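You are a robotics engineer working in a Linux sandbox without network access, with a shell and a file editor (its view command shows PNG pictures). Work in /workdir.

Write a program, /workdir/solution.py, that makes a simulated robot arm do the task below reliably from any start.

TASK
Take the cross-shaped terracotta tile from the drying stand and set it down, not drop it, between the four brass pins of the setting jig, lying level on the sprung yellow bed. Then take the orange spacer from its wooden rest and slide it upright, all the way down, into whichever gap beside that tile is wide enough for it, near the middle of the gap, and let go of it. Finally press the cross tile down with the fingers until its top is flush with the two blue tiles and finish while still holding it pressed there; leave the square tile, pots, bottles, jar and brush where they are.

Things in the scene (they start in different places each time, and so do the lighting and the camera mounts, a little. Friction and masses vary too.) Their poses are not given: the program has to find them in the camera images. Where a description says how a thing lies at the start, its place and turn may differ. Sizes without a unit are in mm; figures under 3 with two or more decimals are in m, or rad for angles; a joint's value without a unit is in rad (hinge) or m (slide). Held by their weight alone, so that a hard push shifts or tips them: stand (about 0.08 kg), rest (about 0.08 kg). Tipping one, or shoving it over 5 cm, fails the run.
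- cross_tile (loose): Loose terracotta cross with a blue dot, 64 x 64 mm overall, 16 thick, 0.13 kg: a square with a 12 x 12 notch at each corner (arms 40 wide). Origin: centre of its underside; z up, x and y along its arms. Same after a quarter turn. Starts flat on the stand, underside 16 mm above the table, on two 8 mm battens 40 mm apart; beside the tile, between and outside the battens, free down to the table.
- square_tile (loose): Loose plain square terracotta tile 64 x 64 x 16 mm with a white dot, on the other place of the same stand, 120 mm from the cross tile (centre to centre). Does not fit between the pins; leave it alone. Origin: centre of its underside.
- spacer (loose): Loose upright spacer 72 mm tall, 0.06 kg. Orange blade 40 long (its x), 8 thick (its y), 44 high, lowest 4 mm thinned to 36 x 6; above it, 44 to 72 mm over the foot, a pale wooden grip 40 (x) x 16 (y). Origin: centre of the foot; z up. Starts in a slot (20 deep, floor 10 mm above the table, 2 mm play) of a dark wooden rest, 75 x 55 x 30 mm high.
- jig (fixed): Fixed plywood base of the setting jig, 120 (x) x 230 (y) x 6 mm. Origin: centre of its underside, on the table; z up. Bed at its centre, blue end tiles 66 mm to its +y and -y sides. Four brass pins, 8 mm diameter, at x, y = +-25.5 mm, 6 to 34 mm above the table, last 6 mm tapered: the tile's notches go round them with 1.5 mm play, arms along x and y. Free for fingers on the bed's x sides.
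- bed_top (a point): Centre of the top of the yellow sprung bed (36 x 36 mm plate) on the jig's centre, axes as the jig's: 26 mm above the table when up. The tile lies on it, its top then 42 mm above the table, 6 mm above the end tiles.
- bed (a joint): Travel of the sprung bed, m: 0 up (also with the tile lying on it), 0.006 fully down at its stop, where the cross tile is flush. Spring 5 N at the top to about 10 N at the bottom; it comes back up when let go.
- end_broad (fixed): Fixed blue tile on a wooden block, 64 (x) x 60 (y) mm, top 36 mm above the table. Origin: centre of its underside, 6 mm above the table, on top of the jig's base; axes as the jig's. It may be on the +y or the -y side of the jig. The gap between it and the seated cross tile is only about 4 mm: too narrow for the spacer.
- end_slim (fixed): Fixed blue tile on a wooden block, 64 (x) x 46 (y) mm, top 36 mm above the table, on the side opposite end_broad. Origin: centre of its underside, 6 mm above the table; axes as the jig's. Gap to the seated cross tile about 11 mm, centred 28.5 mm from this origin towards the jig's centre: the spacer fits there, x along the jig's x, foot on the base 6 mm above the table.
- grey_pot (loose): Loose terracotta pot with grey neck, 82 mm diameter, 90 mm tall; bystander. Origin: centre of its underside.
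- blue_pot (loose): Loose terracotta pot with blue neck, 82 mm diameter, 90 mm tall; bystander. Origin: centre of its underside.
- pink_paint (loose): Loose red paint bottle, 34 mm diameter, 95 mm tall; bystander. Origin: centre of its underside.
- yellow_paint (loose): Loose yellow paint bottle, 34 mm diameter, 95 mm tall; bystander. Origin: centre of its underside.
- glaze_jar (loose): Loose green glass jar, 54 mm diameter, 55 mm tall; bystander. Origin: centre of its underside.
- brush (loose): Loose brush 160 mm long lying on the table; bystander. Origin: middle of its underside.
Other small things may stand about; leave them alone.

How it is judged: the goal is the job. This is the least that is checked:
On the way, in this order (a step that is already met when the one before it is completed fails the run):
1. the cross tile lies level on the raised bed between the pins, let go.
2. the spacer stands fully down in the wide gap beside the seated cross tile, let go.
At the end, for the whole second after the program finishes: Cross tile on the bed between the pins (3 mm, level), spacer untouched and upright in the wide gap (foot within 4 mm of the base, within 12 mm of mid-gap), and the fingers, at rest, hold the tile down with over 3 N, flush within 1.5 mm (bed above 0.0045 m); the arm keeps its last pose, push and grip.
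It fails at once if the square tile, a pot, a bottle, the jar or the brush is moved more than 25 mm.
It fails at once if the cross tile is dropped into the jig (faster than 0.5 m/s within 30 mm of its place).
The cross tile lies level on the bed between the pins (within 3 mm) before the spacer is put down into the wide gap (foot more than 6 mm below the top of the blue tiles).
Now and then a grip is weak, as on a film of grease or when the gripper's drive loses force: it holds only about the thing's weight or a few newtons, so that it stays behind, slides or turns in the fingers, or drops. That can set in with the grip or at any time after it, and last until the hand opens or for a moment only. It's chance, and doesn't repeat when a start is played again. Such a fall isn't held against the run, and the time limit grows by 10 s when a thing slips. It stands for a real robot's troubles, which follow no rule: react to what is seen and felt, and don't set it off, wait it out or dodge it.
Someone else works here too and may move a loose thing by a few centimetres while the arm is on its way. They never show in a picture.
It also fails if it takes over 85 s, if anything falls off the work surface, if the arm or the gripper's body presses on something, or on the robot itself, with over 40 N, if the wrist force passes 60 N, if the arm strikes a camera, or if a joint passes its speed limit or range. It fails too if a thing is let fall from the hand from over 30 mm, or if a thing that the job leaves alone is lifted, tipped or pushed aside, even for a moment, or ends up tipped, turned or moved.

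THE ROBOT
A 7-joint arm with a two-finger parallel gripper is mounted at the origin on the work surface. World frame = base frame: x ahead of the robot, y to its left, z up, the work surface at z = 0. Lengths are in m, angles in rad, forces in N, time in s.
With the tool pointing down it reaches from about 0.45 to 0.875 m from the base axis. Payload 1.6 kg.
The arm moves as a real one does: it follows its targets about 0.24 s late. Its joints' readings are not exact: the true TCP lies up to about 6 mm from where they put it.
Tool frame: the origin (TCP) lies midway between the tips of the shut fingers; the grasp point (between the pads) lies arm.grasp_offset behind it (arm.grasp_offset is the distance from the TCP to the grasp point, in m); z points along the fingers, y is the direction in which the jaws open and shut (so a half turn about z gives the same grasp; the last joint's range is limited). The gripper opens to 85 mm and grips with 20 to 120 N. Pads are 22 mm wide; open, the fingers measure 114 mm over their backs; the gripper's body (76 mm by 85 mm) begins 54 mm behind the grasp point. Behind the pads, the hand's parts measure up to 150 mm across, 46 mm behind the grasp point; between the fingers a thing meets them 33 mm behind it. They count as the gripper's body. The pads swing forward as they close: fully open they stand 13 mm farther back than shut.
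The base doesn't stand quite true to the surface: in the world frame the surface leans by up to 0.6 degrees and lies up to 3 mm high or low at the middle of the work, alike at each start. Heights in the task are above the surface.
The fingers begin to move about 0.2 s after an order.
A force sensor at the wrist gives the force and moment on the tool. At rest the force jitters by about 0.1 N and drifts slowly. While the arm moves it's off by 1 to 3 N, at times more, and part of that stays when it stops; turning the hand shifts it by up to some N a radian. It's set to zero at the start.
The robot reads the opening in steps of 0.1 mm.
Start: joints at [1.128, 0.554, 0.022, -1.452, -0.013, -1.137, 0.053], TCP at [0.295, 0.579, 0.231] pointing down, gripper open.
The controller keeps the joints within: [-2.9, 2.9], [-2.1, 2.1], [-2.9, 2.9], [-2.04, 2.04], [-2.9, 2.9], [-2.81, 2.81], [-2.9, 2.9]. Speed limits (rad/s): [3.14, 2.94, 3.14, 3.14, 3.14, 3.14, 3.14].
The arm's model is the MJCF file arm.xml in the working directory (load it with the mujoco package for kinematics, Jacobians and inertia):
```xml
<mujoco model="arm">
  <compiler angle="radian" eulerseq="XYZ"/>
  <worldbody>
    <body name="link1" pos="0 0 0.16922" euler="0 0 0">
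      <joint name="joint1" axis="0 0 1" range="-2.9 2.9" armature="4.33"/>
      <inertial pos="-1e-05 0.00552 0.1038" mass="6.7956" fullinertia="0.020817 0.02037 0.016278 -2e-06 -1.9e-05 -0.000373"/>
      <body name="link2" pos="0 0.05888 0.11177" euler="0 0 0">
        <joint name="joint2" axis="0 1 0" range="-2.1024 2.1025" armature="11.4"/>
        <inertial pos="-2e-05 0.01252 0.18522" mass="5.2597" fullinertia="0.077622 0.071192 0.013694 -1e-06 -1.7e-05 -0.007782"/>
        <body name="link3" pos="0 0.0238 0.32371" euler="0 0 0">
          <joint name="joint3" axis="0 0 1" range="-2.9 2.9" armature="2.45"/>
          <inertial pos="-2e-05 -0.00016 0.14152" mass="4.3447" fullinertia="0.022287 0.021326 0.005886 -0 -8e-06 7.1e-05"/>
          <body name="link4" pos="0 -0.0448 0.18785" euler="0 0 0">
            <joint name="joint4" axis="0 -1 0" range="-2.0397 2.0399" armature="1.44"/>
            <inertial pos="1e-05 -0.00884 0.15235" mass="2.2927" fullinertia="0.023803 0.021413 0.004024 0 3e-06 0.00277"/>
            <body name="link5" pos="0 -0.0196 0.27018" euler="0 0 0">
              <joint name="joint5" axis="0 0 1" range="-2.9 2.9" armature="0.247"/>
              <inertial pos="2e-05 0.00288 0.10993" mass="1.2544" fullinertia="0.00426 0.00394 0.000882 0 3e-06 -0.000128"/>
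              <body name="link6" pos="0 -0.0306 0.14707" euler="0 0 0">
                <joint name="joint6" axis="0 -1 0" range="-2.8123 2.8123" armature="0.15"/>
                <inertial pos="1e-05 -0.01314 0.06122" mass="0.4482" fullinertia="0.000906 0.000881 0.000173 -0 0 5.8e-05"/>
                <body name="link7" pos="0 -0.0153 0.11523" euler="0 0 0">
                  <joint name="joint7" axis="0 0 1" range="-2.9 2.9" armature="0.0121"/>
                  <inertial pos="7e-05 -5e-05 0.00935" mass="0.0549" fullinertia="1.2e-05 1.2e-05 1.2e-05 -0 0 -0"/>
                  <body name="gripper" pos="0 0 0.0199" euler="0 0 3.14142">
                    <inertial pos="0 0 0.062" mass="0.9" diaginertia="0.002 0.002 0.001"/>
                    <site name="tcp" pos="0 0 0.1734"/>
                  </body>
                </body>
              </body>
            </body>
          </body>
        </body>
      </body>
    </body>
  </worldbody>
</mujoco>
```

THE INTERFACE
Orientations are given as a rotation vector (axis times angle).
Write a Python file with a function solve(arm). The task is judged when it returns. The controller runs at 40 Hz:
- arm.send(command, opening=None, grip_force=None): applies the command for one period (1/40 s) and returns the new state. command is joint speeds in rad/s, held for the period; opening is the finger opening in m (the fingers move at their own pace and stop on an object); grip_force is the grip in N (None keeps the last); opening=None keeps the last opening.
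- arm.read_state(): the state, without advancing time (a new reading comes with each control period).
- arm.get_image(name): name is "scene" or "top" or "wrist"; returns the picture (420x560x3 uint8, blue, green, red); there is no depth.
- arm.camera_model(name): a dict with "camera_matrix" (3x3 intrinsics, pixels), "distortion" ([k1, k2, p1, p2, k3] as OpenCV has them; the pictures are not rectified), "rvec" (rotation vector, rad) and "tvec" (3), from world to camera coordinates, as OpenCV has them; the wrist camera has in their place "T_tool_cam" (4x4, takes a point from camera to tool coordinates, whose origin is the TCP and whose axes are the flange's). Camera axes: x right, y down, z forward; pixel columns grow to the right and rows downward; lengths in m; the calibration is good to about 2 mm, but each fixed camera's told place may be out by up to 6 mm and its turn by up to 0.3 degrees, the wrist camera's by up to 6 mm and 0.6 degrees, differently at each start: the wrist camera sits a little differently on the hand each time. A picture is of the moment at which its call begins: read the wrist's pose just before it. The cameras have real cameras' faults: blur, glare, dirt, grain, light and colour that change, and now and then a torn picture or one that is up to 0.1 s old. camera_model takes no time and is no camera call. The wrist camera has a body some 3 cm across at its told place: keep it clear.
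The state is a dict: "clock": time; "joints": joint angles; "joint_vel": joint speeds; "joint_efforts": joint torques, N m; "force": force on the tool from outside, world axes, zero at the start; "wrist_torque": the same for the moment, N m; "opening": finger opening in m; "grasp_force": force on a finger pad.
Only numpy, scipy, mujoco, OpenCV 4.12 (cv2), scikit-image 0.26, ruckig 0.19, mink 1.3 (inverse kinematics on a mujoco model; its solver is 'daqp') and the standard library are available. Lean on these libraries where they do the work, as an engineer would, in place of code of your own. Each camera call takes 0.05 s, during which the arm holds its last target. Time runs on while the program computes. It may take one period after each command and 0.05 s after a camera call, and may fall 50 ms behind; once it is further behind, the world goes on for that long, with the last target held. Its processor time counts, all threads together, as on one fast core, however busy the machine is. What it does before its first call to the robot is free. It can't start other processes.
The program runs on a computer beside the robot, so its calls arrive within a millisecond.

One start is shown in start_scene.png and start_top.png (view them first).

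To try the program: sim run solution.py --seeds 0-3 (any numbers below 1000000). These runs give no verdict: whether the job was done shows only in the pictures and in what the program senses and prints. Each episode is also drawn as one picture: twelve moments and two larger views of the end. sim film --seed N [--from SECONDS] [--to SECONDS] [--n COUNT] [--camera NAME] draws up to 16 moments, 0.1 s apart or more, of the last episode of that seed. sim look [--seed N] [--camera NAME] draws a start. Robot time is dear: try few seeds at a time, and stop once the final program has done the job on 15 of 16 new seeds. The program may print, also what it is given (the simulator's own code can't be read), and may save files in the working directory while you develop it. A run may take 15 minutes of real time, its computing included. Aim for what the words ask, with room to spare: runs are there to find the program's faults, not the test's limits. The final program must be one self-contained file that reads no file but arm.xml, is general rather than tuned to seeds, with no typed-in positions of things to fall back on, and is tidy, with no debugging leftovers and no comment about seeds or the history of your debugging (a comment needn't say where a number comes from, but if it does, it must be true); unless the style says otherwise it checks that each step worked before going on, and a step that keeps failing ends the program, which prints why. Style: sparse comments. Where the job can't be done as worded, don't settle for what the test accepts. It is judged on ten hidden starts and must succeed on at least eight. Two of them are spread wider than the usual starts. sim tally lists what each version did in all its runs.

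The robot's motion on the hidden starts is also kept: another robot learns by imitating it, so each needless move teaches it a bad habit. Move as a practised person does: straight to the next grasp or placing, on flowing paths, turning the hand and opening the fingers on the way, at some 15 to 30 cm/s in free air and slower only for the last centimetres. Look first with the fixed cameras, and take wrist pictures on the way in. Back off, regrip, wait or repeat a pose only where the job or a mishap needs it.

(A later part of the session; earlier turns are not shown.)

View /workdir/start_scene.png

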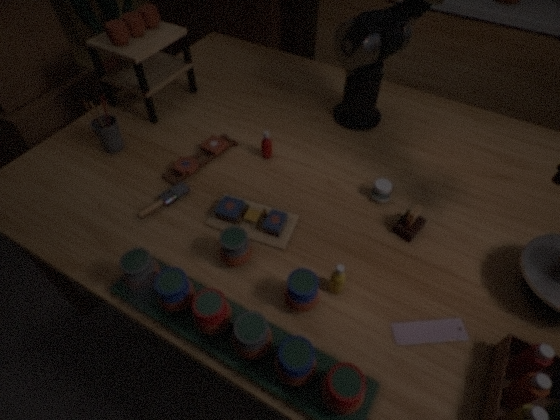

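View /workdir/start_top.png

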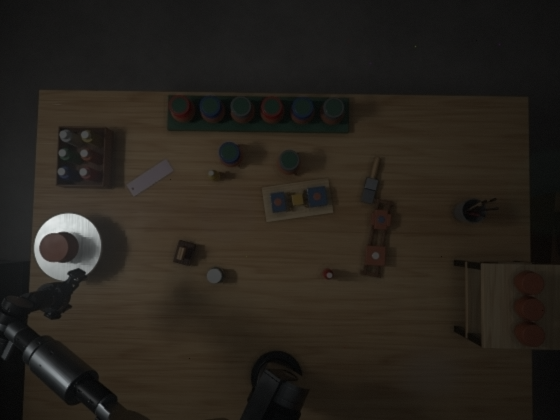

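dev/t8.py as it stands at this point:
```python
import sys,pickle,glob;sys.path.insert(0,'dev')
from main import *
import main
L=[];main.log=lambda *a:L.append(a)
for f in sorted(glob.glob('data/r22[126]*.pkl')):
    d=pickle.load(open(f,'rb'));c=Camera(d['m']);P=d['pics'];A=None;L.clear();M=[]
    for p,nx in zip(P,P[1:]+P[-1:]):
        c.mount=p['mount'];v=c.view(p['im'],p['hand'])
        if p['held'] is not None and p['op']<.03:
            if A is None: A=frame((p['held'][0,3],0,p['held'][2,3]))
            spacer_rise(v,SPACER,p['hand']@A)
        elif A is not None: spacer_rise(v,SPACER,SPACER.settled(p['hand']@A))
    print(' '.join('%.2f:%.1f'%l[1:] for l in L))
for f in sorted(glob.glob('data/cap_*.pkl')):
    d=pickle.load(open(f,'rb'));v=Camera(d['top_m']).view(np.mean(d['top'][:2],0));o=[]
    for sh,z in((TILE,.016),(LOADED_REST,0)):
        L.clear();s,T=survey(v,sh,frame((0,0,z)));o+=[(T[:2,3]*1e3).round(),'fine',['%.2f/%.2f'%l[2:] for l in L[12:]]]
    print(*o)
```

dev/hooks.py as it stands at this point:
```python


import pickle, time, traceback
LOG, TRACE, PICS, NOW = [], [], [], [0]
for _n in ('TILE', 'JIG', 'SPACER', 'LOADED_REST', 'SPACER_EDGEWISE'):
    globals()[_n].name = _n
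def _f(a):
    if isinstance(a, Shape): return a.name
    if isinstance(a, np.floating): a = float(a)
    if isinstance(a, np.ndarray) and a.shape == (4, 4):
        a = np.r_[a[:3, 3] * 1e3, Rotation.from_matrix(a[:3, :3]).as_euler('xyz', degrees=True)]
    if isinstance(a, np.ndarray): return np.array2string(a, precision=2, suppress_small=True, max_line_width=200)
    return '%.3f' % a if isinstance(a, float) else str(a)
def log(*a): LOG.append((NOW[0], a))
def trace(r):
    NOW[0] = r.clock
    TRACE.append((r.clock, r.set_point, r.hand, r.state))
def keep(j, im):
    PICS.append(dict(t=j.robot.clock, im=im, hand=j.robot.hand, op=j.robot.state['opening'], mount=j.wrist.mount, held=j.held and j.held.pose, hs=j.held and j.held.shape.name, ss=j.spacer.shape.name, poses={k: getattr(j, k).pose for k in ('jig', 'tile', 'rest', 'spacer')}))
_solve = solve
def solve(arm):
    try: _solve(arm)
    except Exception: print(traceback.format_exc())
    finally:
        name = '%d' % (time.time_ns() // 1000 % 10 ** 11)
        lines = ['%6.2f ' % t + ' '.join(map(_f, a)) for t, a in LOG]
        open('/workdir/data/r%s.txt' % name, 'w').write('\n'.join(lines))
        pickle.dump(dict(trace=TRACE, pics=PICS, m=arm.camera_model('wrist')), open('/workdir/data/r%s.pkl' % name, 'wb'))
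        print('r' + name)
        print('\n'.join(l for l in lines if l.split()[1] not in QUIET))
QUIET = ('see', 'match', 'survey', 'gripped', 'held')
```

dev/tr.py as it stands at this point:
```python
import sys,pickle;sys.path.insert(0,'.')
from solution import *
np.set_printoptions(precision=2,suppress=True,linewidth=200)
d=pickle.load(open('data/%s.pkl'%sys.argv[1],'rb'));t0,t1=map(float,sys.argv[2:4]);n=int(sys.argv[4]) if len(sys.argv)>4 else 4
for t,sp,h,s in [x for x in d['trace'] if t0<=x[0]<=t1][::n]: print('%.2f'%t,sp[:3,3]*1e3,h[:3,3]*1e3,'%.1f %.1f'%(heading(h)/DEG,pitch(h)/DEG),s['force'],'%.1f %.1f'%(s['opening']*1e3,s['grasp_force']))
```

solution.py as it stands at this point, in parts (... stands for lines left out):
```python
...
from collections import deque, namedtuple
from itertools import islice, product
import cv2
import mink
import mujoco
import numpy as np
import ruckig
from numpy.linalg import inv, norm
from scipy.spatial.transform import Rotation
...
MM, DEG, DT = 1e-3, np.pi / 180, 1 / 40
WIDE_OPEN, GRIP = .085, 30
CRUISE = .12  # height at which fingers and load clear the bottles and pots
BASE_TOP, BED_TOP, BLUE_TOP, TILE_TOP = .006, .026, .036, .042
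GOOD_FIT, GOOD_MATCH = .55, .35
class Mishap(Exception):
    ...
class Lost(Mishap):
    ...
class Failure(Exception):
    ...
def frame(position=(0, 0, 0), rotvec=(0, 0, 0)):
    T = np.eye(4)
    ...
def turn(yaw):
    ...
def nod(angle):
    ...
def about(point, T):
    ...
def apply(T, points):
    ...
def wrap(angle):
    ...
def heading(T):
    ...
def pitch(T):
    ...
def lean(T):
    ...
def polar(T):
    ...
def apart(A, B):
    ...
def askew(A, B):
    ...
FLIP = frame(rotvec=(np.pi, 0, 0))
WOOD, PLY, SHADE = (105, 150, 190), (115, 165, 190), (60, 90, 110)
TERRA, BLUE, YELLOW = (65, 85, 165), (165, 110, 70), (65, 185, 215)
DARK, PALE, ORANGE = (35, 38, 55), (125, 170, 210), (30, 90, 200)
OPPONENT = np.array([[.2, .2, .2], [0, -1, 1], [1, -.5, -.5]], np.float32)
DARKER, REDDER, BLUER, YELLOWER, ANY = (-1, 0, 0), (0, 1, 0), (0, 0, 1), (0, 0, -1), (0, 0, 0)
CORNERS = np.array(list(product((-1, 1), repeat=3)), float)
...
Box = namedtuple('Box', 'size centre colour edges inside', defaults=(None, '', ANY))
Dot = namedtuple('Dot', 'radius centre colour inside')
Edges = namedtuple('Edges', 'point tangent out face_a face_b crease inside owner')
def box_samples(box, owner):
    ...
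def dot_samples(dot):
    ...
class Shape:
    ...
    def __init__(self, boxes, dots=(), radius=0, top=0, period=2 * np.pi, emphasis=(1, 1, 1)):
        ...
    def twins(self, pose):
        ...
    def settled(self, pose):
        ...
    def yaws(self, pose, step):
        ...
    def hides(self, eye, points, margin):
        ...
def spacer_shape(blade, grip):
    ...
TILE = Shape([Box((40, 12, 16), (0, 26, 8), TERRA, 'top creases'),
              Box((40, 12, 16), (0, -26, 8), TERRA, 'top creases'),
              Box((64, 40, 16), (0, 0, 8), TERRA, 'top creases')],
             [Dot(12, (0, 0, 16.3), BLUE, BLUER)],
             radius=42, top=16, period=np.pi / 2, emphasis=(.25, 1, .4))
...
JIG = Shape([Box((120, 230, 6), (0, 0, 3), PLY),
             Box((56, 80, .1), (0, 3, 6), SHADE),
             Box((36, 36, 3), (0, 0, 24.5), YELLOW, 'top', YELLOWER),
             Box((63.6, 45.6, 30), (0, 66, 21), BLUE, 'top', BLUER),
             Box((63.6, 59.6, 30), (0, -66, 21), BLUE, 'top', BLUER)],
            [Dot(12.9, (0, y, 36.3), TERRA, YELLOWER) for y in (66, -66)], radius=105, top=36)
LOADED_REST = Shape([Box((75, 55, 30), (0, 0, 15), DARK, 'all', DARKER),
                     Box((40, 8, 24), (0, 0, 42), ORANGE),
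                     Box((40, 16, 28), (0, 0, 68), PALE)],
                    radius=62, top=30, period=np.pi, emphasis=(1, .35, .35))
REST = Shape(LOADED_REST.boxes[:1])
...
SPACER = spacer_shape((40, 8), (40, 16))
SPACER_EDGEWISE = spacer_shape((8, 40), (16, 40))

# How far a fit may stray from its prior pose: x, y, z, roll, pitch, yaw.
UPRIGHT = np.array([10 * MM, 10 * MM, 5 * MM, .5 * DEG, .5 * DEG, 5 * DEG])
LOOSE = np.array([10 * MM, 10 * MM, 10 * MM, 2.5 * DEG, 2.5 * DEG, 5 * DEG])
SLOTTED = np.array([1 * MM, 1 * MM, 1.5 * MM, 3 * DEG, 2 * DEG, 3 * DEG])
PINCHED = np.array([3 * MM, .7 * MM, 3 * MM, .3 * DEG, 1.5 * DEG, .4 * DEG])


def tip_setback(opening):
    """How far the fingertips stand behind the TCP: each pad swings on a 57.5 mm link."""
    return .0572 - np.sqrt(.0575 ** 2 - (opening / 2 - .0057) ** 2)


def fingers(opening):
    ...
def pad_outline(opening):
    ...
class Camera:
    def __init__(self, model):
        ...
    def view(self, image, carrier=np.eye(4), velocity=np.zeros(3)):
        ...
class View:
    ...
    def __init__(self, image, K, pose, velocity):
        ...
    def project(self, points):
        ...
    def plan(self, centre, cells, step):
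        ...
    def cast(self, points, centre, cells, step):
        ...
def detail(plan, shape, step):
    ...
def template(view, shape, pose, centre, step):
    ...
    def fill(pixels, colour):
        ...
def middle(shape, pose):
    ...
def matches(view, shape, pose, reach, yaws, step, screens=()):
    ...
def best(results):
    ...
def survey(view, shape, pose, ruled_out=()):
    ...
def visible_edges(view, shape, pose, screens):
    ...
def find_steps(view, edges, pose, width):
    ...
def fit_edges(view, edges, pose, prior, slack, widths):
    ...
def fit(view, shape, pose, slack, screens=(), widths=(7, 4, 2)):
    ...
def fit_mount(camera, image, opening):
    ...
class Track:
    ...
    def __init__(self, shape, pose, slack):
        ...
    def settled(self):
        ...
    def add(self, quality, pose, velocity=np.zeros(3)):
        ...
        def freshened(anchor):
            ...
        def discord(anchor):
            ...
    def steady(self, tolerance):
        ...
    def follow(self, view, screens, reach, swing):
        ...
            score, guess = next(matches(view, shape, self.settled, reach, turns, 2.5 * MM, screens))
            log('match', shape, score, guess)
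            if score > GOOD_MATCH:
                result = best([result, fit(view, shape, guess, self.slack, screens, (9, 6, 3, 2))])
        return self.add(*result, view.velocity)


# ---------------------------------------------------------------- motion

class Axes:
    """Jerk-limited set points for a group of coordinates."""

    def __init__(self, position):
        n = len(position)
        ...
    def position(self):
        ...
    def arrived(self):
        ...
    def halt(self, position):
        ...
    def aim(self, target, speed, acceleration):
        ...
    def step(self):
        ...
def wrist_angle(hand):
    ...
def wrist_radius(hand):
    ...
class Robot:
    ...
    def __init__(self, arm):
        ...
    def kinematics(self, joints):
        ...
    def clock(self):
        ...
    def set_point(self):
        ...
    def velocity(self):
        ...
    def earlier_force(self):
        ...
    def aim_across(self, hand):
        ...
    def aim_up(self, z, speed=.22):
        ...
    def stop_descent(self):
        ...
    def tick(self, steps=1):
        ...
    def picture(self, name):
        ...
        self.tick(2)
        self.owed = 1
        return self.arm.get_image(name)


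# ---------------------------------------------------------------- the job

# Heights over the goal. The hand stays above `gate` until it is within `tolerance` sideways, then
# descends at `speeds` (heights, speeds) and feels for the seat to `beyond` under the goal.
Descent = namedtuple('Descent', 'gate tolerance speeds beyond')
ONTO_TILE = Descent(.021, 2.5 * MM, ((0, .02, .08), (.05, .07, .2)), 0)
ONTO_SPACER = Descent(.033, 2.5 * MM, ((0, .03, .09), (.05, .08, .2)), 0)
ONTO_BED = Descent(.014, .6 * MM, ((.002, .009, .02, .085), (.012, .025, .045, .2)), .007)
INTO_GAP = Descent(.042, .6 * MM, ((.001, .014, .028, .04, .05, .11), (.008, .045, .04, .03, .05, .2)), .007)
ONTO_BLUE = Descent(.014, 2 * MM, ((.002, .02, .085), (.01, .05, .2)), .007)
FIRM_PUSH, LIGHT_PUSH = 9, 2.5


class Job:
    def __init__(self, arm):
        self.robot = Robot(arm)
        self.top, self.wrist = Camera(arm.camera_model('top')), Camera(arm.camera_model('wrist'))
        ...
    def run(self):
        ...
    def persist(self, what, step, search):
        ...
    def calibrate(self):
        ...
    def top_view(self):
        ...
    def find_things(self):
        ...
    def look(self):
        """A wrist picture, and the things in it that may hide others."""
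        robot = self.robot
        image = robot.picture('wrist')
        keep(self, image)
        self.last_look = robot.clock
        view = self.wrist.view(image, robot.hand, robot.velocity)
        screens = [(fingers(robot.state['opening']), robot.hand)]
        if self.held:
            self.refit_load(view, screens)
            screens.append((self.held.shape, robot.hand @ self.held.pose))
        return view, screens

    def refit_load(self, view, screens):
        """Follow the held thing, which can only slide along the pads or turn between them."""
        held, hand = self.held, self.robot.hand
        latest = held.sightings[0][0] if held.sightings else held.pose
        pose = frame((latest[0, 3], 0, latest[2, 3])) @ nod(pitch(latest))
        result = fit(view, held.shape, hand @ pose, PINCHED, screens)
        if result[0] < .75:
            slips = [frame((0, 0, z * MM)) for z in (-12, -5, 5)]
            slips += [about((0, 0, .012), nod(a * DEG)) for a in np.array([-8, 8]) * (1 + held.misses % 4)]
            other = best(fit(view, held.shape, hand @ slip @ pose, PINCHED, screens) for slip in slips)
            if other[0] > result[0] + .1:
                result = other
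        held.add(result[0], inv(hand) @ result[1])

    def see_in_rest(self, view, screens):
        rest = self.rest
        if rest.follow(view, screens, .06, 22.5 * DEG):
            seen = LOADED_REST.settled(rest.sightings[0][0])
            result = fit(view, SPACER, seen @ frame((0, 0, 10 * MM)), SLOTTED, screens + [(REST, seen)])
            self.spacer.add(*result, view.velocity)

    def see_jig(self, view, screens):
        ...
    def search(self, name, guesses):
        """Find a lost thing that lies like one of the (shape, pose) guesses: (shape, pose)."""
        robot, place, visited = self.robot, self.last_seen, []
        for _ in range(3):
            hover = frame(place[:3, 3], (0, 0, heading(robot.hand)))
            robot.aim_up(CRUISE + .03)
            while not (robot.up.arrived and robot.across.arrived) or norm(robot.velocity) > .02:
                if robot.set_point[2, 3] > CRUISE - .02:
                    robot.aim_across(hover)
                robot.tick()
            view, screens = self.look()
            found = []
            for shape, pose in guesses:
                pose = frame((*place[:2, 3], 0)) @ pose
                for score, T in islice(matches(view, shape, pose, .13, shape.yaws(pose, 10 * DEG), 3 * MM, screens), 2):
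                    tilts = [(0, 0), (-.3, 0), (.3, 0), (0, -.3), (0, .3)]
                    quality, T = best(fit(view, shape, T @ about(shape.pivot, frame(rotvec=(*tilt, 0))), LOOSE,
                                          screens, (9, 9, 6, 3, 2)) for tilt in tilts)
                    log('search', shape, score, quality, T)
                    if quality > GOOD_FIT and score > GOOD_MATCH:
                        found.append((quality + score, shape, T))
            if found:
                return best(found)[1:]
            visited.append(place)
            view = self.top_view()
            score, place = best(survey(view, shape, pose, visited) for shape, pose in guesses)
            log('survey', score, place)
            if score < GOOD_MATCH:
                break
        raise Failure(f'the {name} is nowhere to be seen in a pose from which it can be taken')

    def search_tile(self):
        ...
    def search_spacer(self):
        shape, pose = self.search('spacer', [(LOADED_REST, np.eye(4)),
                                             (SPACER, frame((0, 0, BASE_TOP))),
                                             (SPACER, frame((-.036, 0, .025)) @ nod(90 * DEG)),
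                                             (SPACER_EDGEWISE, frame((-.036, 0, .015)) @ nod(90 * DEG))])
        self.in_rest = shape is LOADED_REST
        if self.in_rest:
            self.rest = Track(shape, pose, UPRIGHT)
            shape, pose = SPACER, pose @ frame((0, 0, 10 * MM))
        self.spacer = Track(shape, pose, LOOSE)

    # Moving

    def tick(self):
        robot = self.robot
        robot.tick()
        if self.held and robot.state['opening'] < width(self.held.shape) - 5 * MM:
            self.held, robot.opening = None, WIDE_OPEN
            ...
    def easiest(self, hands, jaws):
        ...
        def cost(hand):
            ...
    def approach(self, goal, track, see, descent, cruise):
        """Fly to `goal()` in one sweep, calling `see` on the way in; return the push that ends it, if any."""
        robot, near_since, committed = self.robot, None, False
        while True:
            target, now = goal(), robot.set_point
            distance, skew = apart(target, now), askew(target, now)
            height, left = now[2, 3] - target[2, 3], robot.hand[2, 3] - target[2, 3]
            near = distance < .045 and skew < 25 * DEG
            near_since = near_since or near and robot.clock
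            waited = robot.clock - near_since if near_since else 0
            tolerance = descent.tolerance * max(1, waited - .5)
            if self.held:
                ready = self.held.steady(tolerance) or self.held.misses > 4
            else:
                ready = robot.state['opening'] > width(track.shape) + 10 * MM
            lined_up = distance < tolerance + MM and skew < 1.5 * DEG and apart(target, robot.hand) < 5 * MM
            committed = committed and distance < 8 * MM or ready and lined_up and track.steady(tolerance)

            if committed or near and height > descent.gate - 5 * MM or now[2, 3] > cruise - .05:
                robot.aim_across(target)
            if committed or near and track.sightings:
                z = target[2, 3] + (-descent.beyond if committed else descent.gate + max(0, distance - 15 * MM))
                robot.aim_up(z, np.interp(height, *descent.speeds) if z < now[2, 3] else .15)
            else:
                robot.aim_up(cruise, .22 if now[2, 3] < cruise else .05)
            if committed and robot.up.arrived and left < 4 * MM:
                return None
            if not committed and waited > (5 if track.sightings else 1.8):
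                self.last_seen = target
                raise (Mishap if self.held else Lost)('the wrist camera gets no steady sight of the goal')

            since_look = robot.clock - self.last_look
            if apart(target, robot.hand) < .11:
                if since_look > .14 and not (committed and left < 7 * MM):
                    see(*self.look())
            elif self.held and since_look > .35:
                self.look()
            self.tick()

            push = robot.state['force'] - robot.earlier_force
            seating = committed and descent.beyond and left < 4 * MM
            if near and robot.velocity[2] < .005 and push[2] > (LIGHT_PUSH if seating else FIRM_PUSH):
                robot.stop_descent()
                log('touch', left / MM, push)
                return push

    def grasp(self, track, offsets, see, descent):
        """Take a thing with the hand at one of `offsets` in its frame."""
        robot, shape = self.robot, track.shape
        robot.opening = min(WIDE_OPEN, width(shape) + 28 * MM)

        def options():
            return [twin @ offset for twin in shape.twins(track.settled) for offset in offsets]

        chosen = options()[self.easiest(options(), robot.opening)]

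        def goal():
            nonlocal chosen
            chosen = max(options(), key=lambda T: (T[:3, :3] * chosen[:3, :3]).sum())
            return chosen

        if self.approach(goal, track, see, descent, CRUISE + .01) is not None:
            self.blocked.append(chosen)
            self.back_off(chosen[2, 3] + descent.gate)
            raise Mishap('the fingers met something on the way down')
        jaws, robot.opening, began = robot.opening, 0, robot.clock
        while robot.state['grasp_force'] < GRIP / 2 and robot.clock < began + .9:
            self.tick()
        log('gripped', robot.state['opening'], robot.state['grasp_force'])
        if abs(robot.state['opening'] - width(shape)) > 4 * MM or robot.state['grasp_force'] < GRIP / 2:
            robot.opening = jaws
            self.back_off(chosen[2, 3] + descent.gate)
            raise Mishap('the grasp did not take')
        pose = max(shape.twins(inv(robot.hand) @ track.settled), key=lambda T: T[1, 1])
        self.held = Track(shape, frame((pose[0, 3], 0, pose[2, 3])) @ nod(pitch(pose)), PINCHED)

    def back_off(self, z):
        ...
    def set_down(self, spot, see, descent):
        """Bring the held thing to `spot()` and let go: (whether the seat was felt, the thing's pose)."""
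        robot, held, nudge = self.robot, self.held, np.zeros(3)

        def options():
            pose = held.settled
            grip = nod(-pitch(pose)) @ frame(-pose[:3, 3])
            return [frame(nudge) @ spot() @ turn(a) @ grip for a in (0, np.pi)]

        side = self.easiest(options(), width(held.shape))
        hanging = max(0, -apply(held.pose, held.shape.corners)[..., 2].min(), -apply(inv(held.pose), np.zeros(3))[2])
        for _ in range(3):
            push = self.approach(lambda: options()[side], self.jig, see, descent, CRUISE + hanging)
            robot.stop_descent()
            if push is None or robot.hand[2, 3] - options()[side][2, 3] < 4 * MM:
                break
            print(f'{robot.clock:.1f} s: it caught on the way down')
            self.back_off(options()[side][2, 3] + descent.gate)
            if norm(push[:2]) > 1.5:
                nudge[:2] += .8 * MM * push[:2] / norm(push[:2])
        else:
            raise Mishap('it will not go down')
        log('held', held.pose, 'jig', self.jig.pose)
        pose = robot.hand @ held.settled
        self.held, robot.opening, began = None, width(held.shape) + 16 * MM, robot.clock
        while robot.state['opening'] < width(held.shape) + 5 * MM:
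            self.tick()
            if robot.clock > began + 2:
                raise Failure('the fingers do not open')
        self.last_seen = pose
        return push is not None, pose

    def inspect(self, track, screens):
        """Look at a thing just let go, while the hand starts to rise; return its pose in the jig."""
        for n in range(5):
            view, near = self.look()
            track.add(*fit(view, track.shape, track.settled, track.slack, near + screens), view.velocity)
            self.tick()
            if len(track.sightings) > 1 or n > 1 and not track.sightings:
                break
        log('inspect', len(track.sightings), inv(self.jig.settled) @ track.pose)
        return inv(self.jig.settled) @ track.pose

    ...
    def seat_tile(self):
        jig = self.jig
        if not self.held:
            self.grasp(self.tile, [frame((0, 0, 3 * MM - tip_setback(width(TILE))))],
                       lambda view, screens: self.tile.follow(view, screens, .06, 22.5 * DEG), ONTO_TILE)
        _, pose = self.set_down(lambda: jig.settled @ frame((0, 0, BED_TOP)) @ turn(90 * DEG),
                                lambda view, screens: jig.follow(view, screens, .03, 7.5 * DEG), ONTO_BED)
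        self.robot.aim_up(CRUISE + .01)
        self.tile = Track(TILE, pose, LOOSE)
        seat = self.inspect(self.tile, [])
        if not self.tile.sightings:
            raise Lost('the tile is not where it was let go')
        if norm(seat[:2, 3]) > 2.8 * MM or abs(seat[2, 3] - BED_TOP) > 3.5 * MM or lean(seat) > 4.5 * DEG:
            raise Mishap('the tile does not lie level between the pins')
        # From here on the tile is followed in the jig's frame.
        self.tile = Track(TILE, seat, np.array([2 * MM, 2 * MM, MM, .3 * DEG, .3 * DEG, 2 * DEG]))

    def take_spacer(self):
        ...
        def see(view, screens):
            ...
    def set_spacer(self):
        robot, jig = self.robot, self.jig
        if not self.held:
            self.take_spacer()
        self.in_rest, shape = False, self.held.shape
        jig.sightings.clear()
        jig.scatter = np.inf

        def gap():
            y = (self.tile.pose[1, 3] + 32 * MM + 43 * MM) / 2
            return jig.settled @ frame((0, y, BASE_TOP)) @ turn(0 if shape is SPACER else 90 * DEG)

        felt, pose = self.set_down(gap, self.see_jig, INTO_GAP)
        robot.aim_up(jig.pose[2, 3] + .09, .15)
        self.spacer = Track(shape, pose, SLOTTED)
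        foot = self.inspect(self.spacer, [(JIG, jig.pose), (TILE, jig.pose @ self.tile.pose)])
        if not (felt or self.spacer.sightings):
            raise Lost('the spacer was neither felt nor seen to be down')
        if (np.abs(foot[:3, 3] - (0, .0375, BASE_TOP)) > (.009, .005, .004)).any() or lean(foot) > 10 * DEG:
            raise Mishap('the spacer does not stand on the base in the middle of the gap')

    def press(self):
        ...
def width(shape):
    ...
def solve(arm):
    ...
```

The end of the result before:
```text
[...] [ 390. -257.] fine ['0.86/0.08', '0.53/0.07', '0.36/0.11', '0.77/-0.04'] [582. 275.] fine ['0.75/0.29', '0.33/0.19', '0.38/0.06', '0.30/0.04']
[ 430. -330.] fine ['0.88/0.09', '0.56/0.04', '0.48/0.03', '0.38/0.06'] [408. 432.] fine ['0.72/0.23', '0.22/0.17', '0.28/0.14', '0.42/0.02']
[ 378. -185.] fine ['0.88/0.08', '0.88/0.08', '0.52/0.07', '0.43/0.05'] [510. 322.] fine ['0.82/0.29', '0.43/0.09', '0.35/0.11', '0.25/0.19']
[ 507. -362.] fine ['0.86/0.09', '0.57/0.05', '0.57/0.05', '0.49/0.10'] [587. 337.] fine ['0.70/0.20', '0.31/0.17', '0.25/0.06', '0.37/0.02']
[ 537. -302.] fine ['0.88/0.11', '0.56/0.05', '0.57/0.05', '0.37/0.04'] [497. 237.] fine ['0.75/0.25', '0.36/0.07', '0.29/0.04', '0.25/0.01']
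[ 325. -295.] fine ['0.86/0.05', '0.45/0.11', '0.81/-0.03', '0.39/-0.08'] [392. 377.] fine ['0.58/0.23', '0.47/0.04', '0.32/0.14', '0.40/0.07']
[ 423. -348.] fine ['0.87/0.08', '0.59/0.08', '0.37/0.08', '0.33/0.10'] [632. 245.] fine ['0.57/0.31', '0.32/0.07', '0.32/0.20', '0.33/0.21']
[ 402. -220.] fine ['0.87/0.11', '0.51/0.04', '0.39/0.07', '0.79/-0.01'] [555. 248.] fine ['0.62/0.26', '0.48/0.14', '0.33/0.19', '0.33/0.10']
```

```bash
cd /workdir; python - <<'E'
s=open('dev/main.py').read()
def rep(a,b):
    global s
    assert s.count(a)==1,(s.count(a),a); s=s.replace(a,b)
rep("""            log('rival', shape, score, margin)
            score *= margin > .04
""","""            if margin < .025:
                score /= 2.5
""")
rep("""    log('rise', drop.max(), rises[6 + drop.argmax()] / MM)
    return rises[6 + drop.argmax()] if drop.max() > .12 else None
""","""    if drop.max() < .12:
        return None
    first = np.argmax(drop > .7 * drop.max())
    log('rise', drop.max(), rises[6 + first + drop[first:first + 8].argmax()] / MM)
    return rises[6 + first + drop[first:first + 8].argmax()]
""")
rep("""PINCHED = np.array([3 * MM, .7 * MM, 3 * MM, .3 * DEG, 1.5 * DEG, .4 * DEG])
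""","""PINCHED = np.array([3 * MM, .7 * MM, 3 * MM, .3 * DEG, 1.5 * DEG, .4 * DEG])
HANGING = np.array([.5 * MM, .7 * MM, .25 * MM, .3 * DEG, .5 * DEG, .4 * DEG])
""")
a=s.index("    def refit_load");b=s.index("    def see_in_rest")
s=s[:a]+s[b:]
rep("            self.refit_load(view, screens)\n","            self.held.watch(view, robot.hand, screens)\n")
rep("# ---------------------------------------------------------------- motion",'''class Load(Track):
    """A held thing, in the hand's frame. It can only slide along the pads or turn between them."""

    def __init__(self, shape, pose):
        super().__init__(shape, self.between_pads(pose), PINCHED)
        self.expected, self.rises = self.pose, deque([0, 0], maxlen=3)

    @staticmethod
    def between_pads(pose):
        return frame((pose[0, 3], 0, pose[2, 3])) @ nod(pitch(pose))

    def watch(self, view, hand, screens):
        def refit(pose, slack=PINCHED):
            return fit(view, self.shape, hand @ pose, slack, screens)

        if self.shape is TILE:
            quality, pose = refit(self.expected)
            if quality < .7:
                slips = [frame((0, 0, z * MM)) for z in (-8, -4, 5)]
                slips += [about((0, 0, .012), nod(side * 8 * DEG * (1 + self.misses % 4))) for side in (-1, 1)]
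                quality, pose = best([(quality, pose)] + [refit(slip @ self.expected) for slip in slips])
            if quality > .7:
                self.expected = self.between_pads(inv(hand) @ pose)
        elif lean(self.expected) > 20 * DEG:
            quality, pose = refit(self.expected)
        else:
            # Seen end-on, the grip's grain mimics its edges: only the blade's colour shows a slide.
            self.rises.append(spacer_rise(view, self.shape, hand @ self.expected) or 0)
            if abs(np.median(self.rises)) > 5 * MM:
                self.pose = self.expected = self.expected @ frame((0, 0, np.median(self.rises)))
                self.rises.extend([0, 0])
                self.sightings.clear()
            quality, pose = refit(self.expected, HANGING)
        self.add(quality, inv(hand) @ pose)


# ---------------------------------------------------------------- motion''')
rep("""        pose = max(shape.twins(inv(robot.hand) @ track.settled), key=lambda T: T[1, 1])
        self.held = Track(shape, frame((pose[0, 3], 0, pose[2, 3])) @ nod(pitch(pose)), PINCHED)
""","""        self.held = Load(shape, max(shape.twins(inv(robot.hand) @ track.settled), key=lambda T: T[1, 1]))
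""")
a=s.index("# Heights over the goal.");b=s.index("FIRM_PUSH, LIGHT")
s=s[:a]+'''# Heights over the goal. The hand stays above `gate` until it is within `tolerance` sideways, then
# descends at `speeds` (heights, speeds). A push met within `seat` of the goal is the thing's seat.
Descent = namedtuple('Descent', 'gate tolerance speeds seat')
ONTO_TILE = Descent(.021, 2.5 * MM, ((0, .02, .08), (.05, .07, .2)), 0)
ONTO_SPACER = Descent(.033, 2.5 * MM, ((0, .03, .09), (.05, .08, .2)), 0)
ONTO_BED = Descent(.014, .6 * MM, ((.002, .009, .02, .085), (.012, .025, .045, .2)), .004)
INTO_GAP = Descent(.043, .6 * MM, ((.001, .014, .028, .04, .05, .11), (.008, .045, .04, .03, .05, .2)), .012)
ONTO_BLUE = Descent(.014, 2 * MM, ((.002, .02, .085), (.01, .05, .2)), .008)
'''+s[b:]
rep("""                z = target[2, 3] + (-descent.beyond if committed else descent.gate + max(0, distance - 15 * MM))
""","""                z = target[2, 3] + (-beyond if committed else descent.gate + max(0, distance - 15 * MM))
""")
rep("""        robot, near_since, committed = self.robot, None, False
""","""        robot, near_since, committed = self.robot, None, False
        beyond = 7 * MM if descent.seat else 0
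""")
rep("committed and descent.beyond and left","committed and descent.seat and left")
rep("options()[side][2, 3] < 4 * MM:","options()[side][2, 3] < descent.seat:")
rep("hanging = max(0, -apply(held.pose, held.shape.corners)[..., 2].min(), -apply(inv(held.pose), np.zeros(3))[2])","hanging = max(0, inv(held.pose)[2, 3] if descent is INTO_GAP else 0)")
a=s.index("    def inspect(");b=s.index("    # Steps")
s=s[:a]+s[b:]
rep("""        self.tile = Track(TILE, pose, LOOSE)
        seat = self.inspect(self.tile, [])
        if not self.tile.sightings:
            raise Lost('the tile is not where it was let go')
""","""        self.tile = tile = Track(TILE, pose, LOOSE)
        while len(tile.sightings) < 2:
            if tile.misses > 3:
                raise Lost('the tile is not where it was let go')
            view, screens = self.look()
            tile.follow(view, screens, .015, 7.5 * DEG)
            self.tick()
        seat = inv(jig.settled) @ tile.pose
        log('inspect', seat)
""")
rep("""        self.spacer = Track(shape, pose, SLOTTED)
        foot = self.inspect(self.spacer, [(JIG, jig.pose), (TILE, jig.pose @ self.tile.pose)])
        if not (felt or self.spacer.sightings):
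            raise Lost('the spacer was neither felt nor seen to be down')
        if (np.abs(foot[:3, 3] - (0, .0375, BASE_TOP)) > (.009, .005, .004)).any() or lean(foot) > 10 * DEG:
            raise Mishap('the spacer does not stand on the base in the middle of the gap')
""","""        self.spacer = Track(shape, pose, LOOSE)
        rises = [spacer_rise(self.look()[0], shape, gap()) for _ in range(2)]
        seen = [abs(rise) for rise in rises if rise is not None]
        log('inspect', inv(jig.settled) @ pose, rises)
        if not (seen or felt):
            raise Lost('the spacer was neither felt nor seen to be down')
        if seen and min(seen) > (9 * MM if felt else 5.5 * MM):
            raise Lost('the spacer does not stand on the base in the middle of the gap')
""")
rep("if quality > GOOD_FIT and score > GOOD_MATCH:","if quality > GOOD_FIT and score > (.7 if shape is TILE else GOOD_MATCH):")
rep("found.append((quality + score, shape, T))","found.append((score + quality / 2, shape, T))")
rep("""        jig.sightings.clear()
        jig.scatter = np.inf
""","""        self.jig = jig = Track(JIG, self.jig.pose, UPRIGHT)
""")
rep("""        robot, jig = self.robot, self.jig
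        if not self.held:
            self.take_spacer()""","""        if not self.held:
            self.take_spacer()""")
rep("        robot.aim_up(jig.pose[2, 3] + .09, .15)","        self.robot.aim_up(jig.pose[2, 3] + .09, .15)")
open('dev/main.py','w').write(s)
s=open('dev/hooks.py').read().replace("'gripped', 'held')","'gripped', 'held', 'rise')");open('dev/hooks.py','w').write(s)
E
sed -i "s/sys.path.insert(0,'.')/sys.path.insert(0,'dev')/; s/from solution import/from main import/" dev/ov.py dev/tr.py
sed -i "s/,'fine'.*$/,round(s,2)]/" dev/t8.py; python dev/t8.py | cut -c1-170
cat dev/main.py dev/hooks.py > dev/run.py; sim run dev/run.py --seeds 10-17 | grep -v drawn
```

```text
0.86:2.0 0.89:1.5 0.73:2.0 0.82:2.0 0.74:2.0 0.71:2.5 0.77:2.0 0.88:2.0 0.79:2.0 0.79:2.0 0.83:2.0 0.81:2.0 0.78:2.0 0.35:1.5 0.34:1.5
0.96:1.5 0.89:1.0 0.60:1.5 0.62:1.5 0.57:2.0 0.51:1.0 0.48:1.0 0.49:1.0 0.50:0.5 0.49:0.5 0.46:0.0 0.46:0.0 0.46:-0.5 0.47:-0.5 0.44:-1.0 0.43:0.5
0.41:-1.0 0.38:-1.0 0.38:5.0 0.34:0.0 0.40:1.0 0.40:0.5 0.35:0.5 0.36:1.0 0.38:1.0 0.37:1.0 0.30:0.5 0.36:4.5 0.25:5.0 0.17:0.0 0.14:0.0 0.18:-0.5 0.17:-0.5 0.16:-0.5 0.1
0.40:-2.0 0.30:-2.0 0.25:2.0 0.30:2.0 0.47:2.0 0.39:2.0 0.37:2.0 0.37:2.0 0.41:2.0 0.34:2.0 0.36:2.0 0.36:2.0 0.37:2.0 0.35:2.0 0.32:2.0 0.37:1.5
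0.50:0.5 0.49:0.5 0.39:0.5 0.46:0.5 0.41:-0.5 0.41:0.5 0.42:1.0 0.39:1.0 0.36:1.0 0.27:1.5 0.24:2.5 0.22:3.0 0.23:3.5 0.21:2.0 0.43:1.5
0.71:1.5 0.66:1.5 0.62:1.5 0.55:1.5 0.60:1.5 0.60:1.5 0.60:1.5 0.56:1.5 0.56:1.5 0.59:1.5 0.59:1.5 0.60:1.5 0.46:-21.5 0.45:-21.0
0.48:-0.5 0.48:0.0 0.30:0.5 0.36:0.0 0.30:0.0 0.27:-0.5 0.27:0.0 0.25:0.0 0.34:0.0 0.24:0.0 0.24:0.0 0.38:5.0
0.50:1.5 0.48:1.5 0.50:1.5 0.56:2.0 0.51:1.5 0.48:1.5 0.46:1.5 0.44:1.5 0.40:1.5 0.43:1.5 0.38:1.5 0.40:1.5 0.47:1.5 0.46:1.5 0.47:1.5
0.56:1.5 0.48:1.0 0.43:1.5 0.51:1.5 0.47:1.5 0.48:1.5 0.50:1.5 0.49:1.5 0.51:2.0 0.52:2.0 0.48:2.5 0.51:3.0 0.46:3.0 0.46:2.5 0.45:3.0 0.46:2.5 0.49:3.0 0.43:3.0 0.44:3.0
0.51:0.0 0.49:0.0 0.38:0.0 0.46:0.0 0.40:0.5 0.41:0.5 0.40:0.5 0.38:0.5 0.39:0.5 0.38:0.5 0.37:0.5 0.33:0.5 0.33:0.5 0.34:1.0 0.32:0.5 0.33:0.5 0.32:0.5 0.32:0.5 0.32:0.5
0.55:0.0 0.54:0.0 0.39:0.5 0.36:0.5 0.34:0.5 0.33:0.5 0.34:0.0 0.36:0.0 0.30:0.5 0.26:0.5 0.35:0.0 0.32:0.0 0.32:0.5 0.35:0.5 0.31:0.5 0.33:0.5 0.31:0.0 0.34:0.0 0.26:0.0
0.41:1.0 0.45:0.0 0.32:1.0 0.30:1.0 0.33:1.5 0.39:2.0 0.35:2.0 0.31:2.0 0.38:1.5 0.41:1.5 0.37:1.5 0.41:1.5 0.41:1.5 0.40:1.5 0.39:1.5 0.38:1.5 0.39:1.5 0.40:1.5 0.39:1.5
[ 617. -223.] 0.87 [507. 360.] 0.69
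[ 335. -262.] 0.88 [485. 472.] 0.7
[ 540. -375.] 0.87 [557. 355.] 0.67
[ 588. -290.] 0.88 [550. 395.] 0.58
[ 375. -385.] 0.87 [517. 260.] 0.79
[ 498. -175.] 0.87 [513. 402.] 0.72
[ 390. -257.] 0.86 [582. 275.] 0.75
[ 430. -330.] 0.88 [408. 432.] 0.72
[ 378. -185.] 0.88 [510. 322.] 0.82
[ 507. -362.] 0.86 [587. 337.] 0.7
[ 537. -302.] 0.88 [497. 237.] 0.75
[ 325. -295.] 0.86 [392. 377.] 0.58
[ 423. -348.] 0.87 [632. 245.] 0.57
[ 402. -220.] 0.87 [555. 248.] 0.62
seed 10: ran (23.86 s, 0.31 s of it while the program computed)
  peaks (forces smoothed over 0.04 s; joint_speed as a share of its limit): {'wrist_N': 20.54, 'joint_speed': 0.45}
  printed:
    done: the tile is held flush
    r22899705209
     10.21 touch -0.581 [-0.51 -0.32  4.08]
     10.66 inspect [-0.09  1.55 26.57 -0.07  0.13 89.99]
     19.41 touch 0.177 [0.07 0.01 5.7 ]
     19.76 inspect [ 0.12 38.14  5.99  0.02 -0.07  0.  ] [np.float64(0.001), np.float64(0.0015)]
     21.83 touch 0.814 3.201
     22.56 pressing 20.494 6.030
seed 11: ran (24.72 s, 0.37 s of it while the program computed)
  peaks (forces smoothed over 0.04 s; joint_speed as a share of its limit): {'wrist_N': 17.53, 'joint_speed': 0.39}
  printed:
    done: the tile is held flush
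    r22898545640
     10.42 touch -0.637 [-0.74  0.33  4.49]
     10.87 inspect [  0.03  -0.62  25.76  -0.47   0.15 -89.83]
     20.19 touch -0.058 [0.44 0.3  6.44]
     20.54 inspect [  -0.19   37.26    5.82    0.     -0.06 -179.97] [np.float64(0.002), np.float64(0.0015)]
     22.62 touch 0.723 3.557
     23.37 pressing 16.204 6.017
seed 12: ran (27.93 s, 2.71 s of it while the program computed)
  peaks (forces smoothed over 0.04 s; joint_speed as a share of its limit): {'wrist_N': 22.77, 'joint_speed': 0.46}
  printed:
    18.9 s, trying to set the spacer: the spacer does not stand on the base in the middle of the gap
    23.2 s, trying to set the spacer: the wrist camera gets no steady sight of the goal
    stopped: the spacer is nowhere to be seen in a pose from which it can be taken
    r22922949997
     10.86 touch 0.944 [-0.49 -0.68  4.63]
     11.31 inspect [-0.06 -1.02 25.93 -0.1   0.44 90.03]
     18.56 touch 2.747 [-1.99 -0.43 17.48]
     18.91 inspect [ 0.12 37.01  8.63  0.04 -0.05  0.02] [np.float64(-0.0195), np.float64(-0.02)]
     18.91 MISHAP the spacer does not stand on the base in the middle of the gap
     19.86 search LOADED_REST 0.363 0.745 [458.39 212.83   2.42  -1.73   1.    81.  ]
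     19.86 search LOADED_REST 0.111 0.567 [380.98 329.16  -0.03  -1.22 -17.59  84.18]
     19.86 search SPACER 0.252 0.376 [405.48 214.77  -1.49  -4.95  23.4    4.33]
     19.86 search SPACER 0.252 1.000 [467.02 220.86   7.38  17.16  -1.04  82.17]
     19.86 search SPACER 0.394 0.240 [475.2  219.04   3.88   6.44  73.49 156.62]
     19.86 search SPACER 0.390 0.305 [ 470.34  110.03   28.29  -11.99   70.78 -177.13]
     19.86 search SPACER_EDGEWISE 0.356 0.489 [ 404.75   92.31   33.88 -177.53   72.86   -6.64]
     19.86 search SPACER_EDGEWISE 0.303 0.349 [ 442.43  193.46   11.59 -152.86   88.83  177.09]
     23.20 MISHAP the wrist camera gets no steady sight of the goal
     23.90 search LOADED_REST 0.127 0.276 [588.39 234.32  -7.26 -17.54   0.7   50.73]
     23.90 search LOADED_REST 0.291 0.350 [455.48 195.26  -9.25  -0.8  -16.82   0.4 ]
     23.90 search SPACER 0.295 0.555 [470.39 246.91  25.93  -0.91   3.91 171.91]
     23.90 search SPACER 0.292 0.199 [605.01 119.6    9.66  -0.38  17.27 168.8 ]
     23.90 search SPACER 0.397 0.292 [ 460.29  116.18    7.9     9.43   73.63 -130.95]
     23.90 search SPACER 0.344 0.447 [468.43 226.22   3.93 -12.94  76.22 179.93]
     23.90 search SPACER_EDGEWISE 0.315 0.422 [ 600.04  142.92  -12.    -26.85   70.5  -126.91]
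     23.90 search SPACER_EDGEWISE 0.314 0.379 [333.65 191.68   2.5   94.76  74.28  10.01]
     24.78 search LOADED_REST 0.107 0 [ 467.53 -261.02    0.      0.      0.      0.  ]
     24.78 search LOADED_REST 0.104 0 [ 467.53 -333.02    0.      0.      0.    100.  ]
     24.78 search SPACER 0.400 0 [464.53 -90.02   6.     0.     0.    80.  ]
     24.78 search SPACER 0.393 0 [ 497.53 -273.02    6.      0.      0.     90.  ]
     24.78 search SPACER 0.500 0 [ 236.5  -194.55   25.    -70.     90.      0.  ]
     24.78 search SPACER 0.384 0 [453.41 -73.65  25.    80.    90.     0.  ]
     24.78 search SPACER_EDGEWISE 0.283 0 [ 272.02 -111.52   15.     30.     90.      0.  ]
     24.78 search SPACER_EDGEWISE 0.267 0 [290.02 -69.52  15.    30.    90.     0.  ]
     25.62 search LOADED_REST 0.316 0 [ 537.89 -570.6     0.      0.      0.     60.  ]
     25.62 search LOADED_REST 0.315 0 [ 531.89 -723.6     0.      0.      0.     60.  ]
     25.62 search SPACER 0.491 0 [ 531.89 -759.6     6.      0.      0.     20.  ]
     25.62 search SPACER 0.484 0 [ 534.89 -693.6     6.      0.      0.    160.  ]
     25.62 search SPACER 0.327 0 [ 530.89 -706.6    25.     90.     90.      0.  ]
     25.62 search SPACER 0.322 0 [ 533.89 -628.6    25.     90.     90.      0.  ]
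     25.62 search SPACER_EDGEWISE 0.388 0 [ 495.36 -727.58   15.     20.     90.      0.  ]
     25.62 search SPACER_EDGEWISE 0.386 0 [ 492.36 -769.58   15.     20.     90.      0.  ]
seed 13: ran (21.68 s, 0.31 s of it while the program computed)
  peaks (forces smoothed over 0.04 s; joint_speed as a share of its limit): {'wrist_N': 22.37, 'joint_speed': 0.54}
  printed:
    done: the tile is held flush
    r22892046495
      9.46 touch 0.342 [-0.41 -0.35  4.79]
      9.91 inspect [ 0.05 -0.21 26.15 -0.55 -0.15 90.14]
     17.16 touch 0.130 [-1.    0.31  8.01]
     17.51 inspect [ 0.09 37.52  5.95  0.02 -0.06  0.05] [np.float64(0.0), np.float64(-0.0005)]
     19.61 touch 0.448 2.824
     20.33 pressing 18.931 6.182
seed 14: ran (23.92 s, 0.53 s of it while the program computed)
  peaks (forces smoothed over 0.04 s; joint_speed as a share of its limit): {'wrist_N': 17.78, 'joint_speed': 0.56}
  printed:
    done: the tile is held flush
    r22960351264
      9.55 touch -0.391 [-0.44  0.19  4.78]
     10.00 inspect [-0.03 -0.38 25.45  0.21  1.01 89.45]
     19.35 touch -0.740 [-1.5   0.27  8.66]
     19.70 inspect [ -0.03  37.89   5.19  -0.02  -0.05 179.99] [np.float64(0.0025), np.float64(0.002)]
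     21.82 touch 0.261 3.152
     22.55 pressing 13.668 6.089
seed 15: ran (27.95 s, 0.33 s of it while the program computed)
  peaks (forces smoothed over 0.04 s; joint_speed as a share of its limit): {'wrist_N': 21.36, 'joint_speed': 0.48}
  printed:
    7.3 s, trying to seat the tile: it slipped out of the fingers
    done: the tile is held flush
    r22979742882
      7.33 MISHAP it slipped out of the fingers
      8.07 search TILE 0.906 0.992 [ 439.84 -407.34   14.08    0.17    0.46   -5.22]
      8.07 search TILE 0.222 0.822 [ 564.04 -412.06   11.6    -0.12   -0.03    4.47]
     14.25 touch 0.981 [-0.37 -1.1   3.43]
     14.70 inspect [  0.02   0.5   26.4   -0.23   1.11 -89.95]
     23.43 touch -0.684 [-1.04  0.95 12.13]
     23.77 inspect [  -0.15   37.98    5.24   -0.     -0.07 -179.99] [np.float64(0.0), np.float64(-0.0005)]
     25.93 touch -0.116 3.401
     26.65 pressing 20.844 6.055
seed 16: ran (23.32 s, 0.3 s of it while the program computed)
  peaks (forces smoothed over 0.04 s; joint_speed as a share of its limit): {'wrist_N': 17.07, 'joint_speed': 0.45}
  printed:
    done: the tile is held flush
    r22967603971
      9.93 touch 0.757 [-0.87  0.09  4.95]
     10.38 inspect [-0.06 -0.39 26.54 -0.38  0.23 89.88]
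     18.85 touch 4.084 [-1.67 -0.28 12.67]
     19.20 inspect [ 0.13 37.2   9.94  0.   -0.06  0.  ] [np.float64(0.003), np.float64(0.003)]
     21.30 touch 0.284 3.249
     22.02 pressing 14.955 5.953
seed 17: ran (25.08 s, 0.46 s of it while the program computed)
  peaks (forces smoothed over 0.04 s; joint_speed as a share of its limit): {'wrist_N': 19.58, 'joint_speed': 0.53}
  printed:
    done: the tile is held flush
    r22991019772
     11.61 touch -0.799 [-0.92 -0.27  4.63]
     12.06 inspect [ -0.15  -1.25  26.24  -0.63  -0.29 -89.8 ]
     20.56 touch -1.827 [-1.13  0.09  8.16]
     20.91 inspect [ -0.06  37.15   4.03  -0.01  -0.06 180.  ] [np.float64(-0.001), np.float64(-0.001)]
     23.06 touch 0.191 2.951
     23.78 pressing 19.276 6.112
8 run
```

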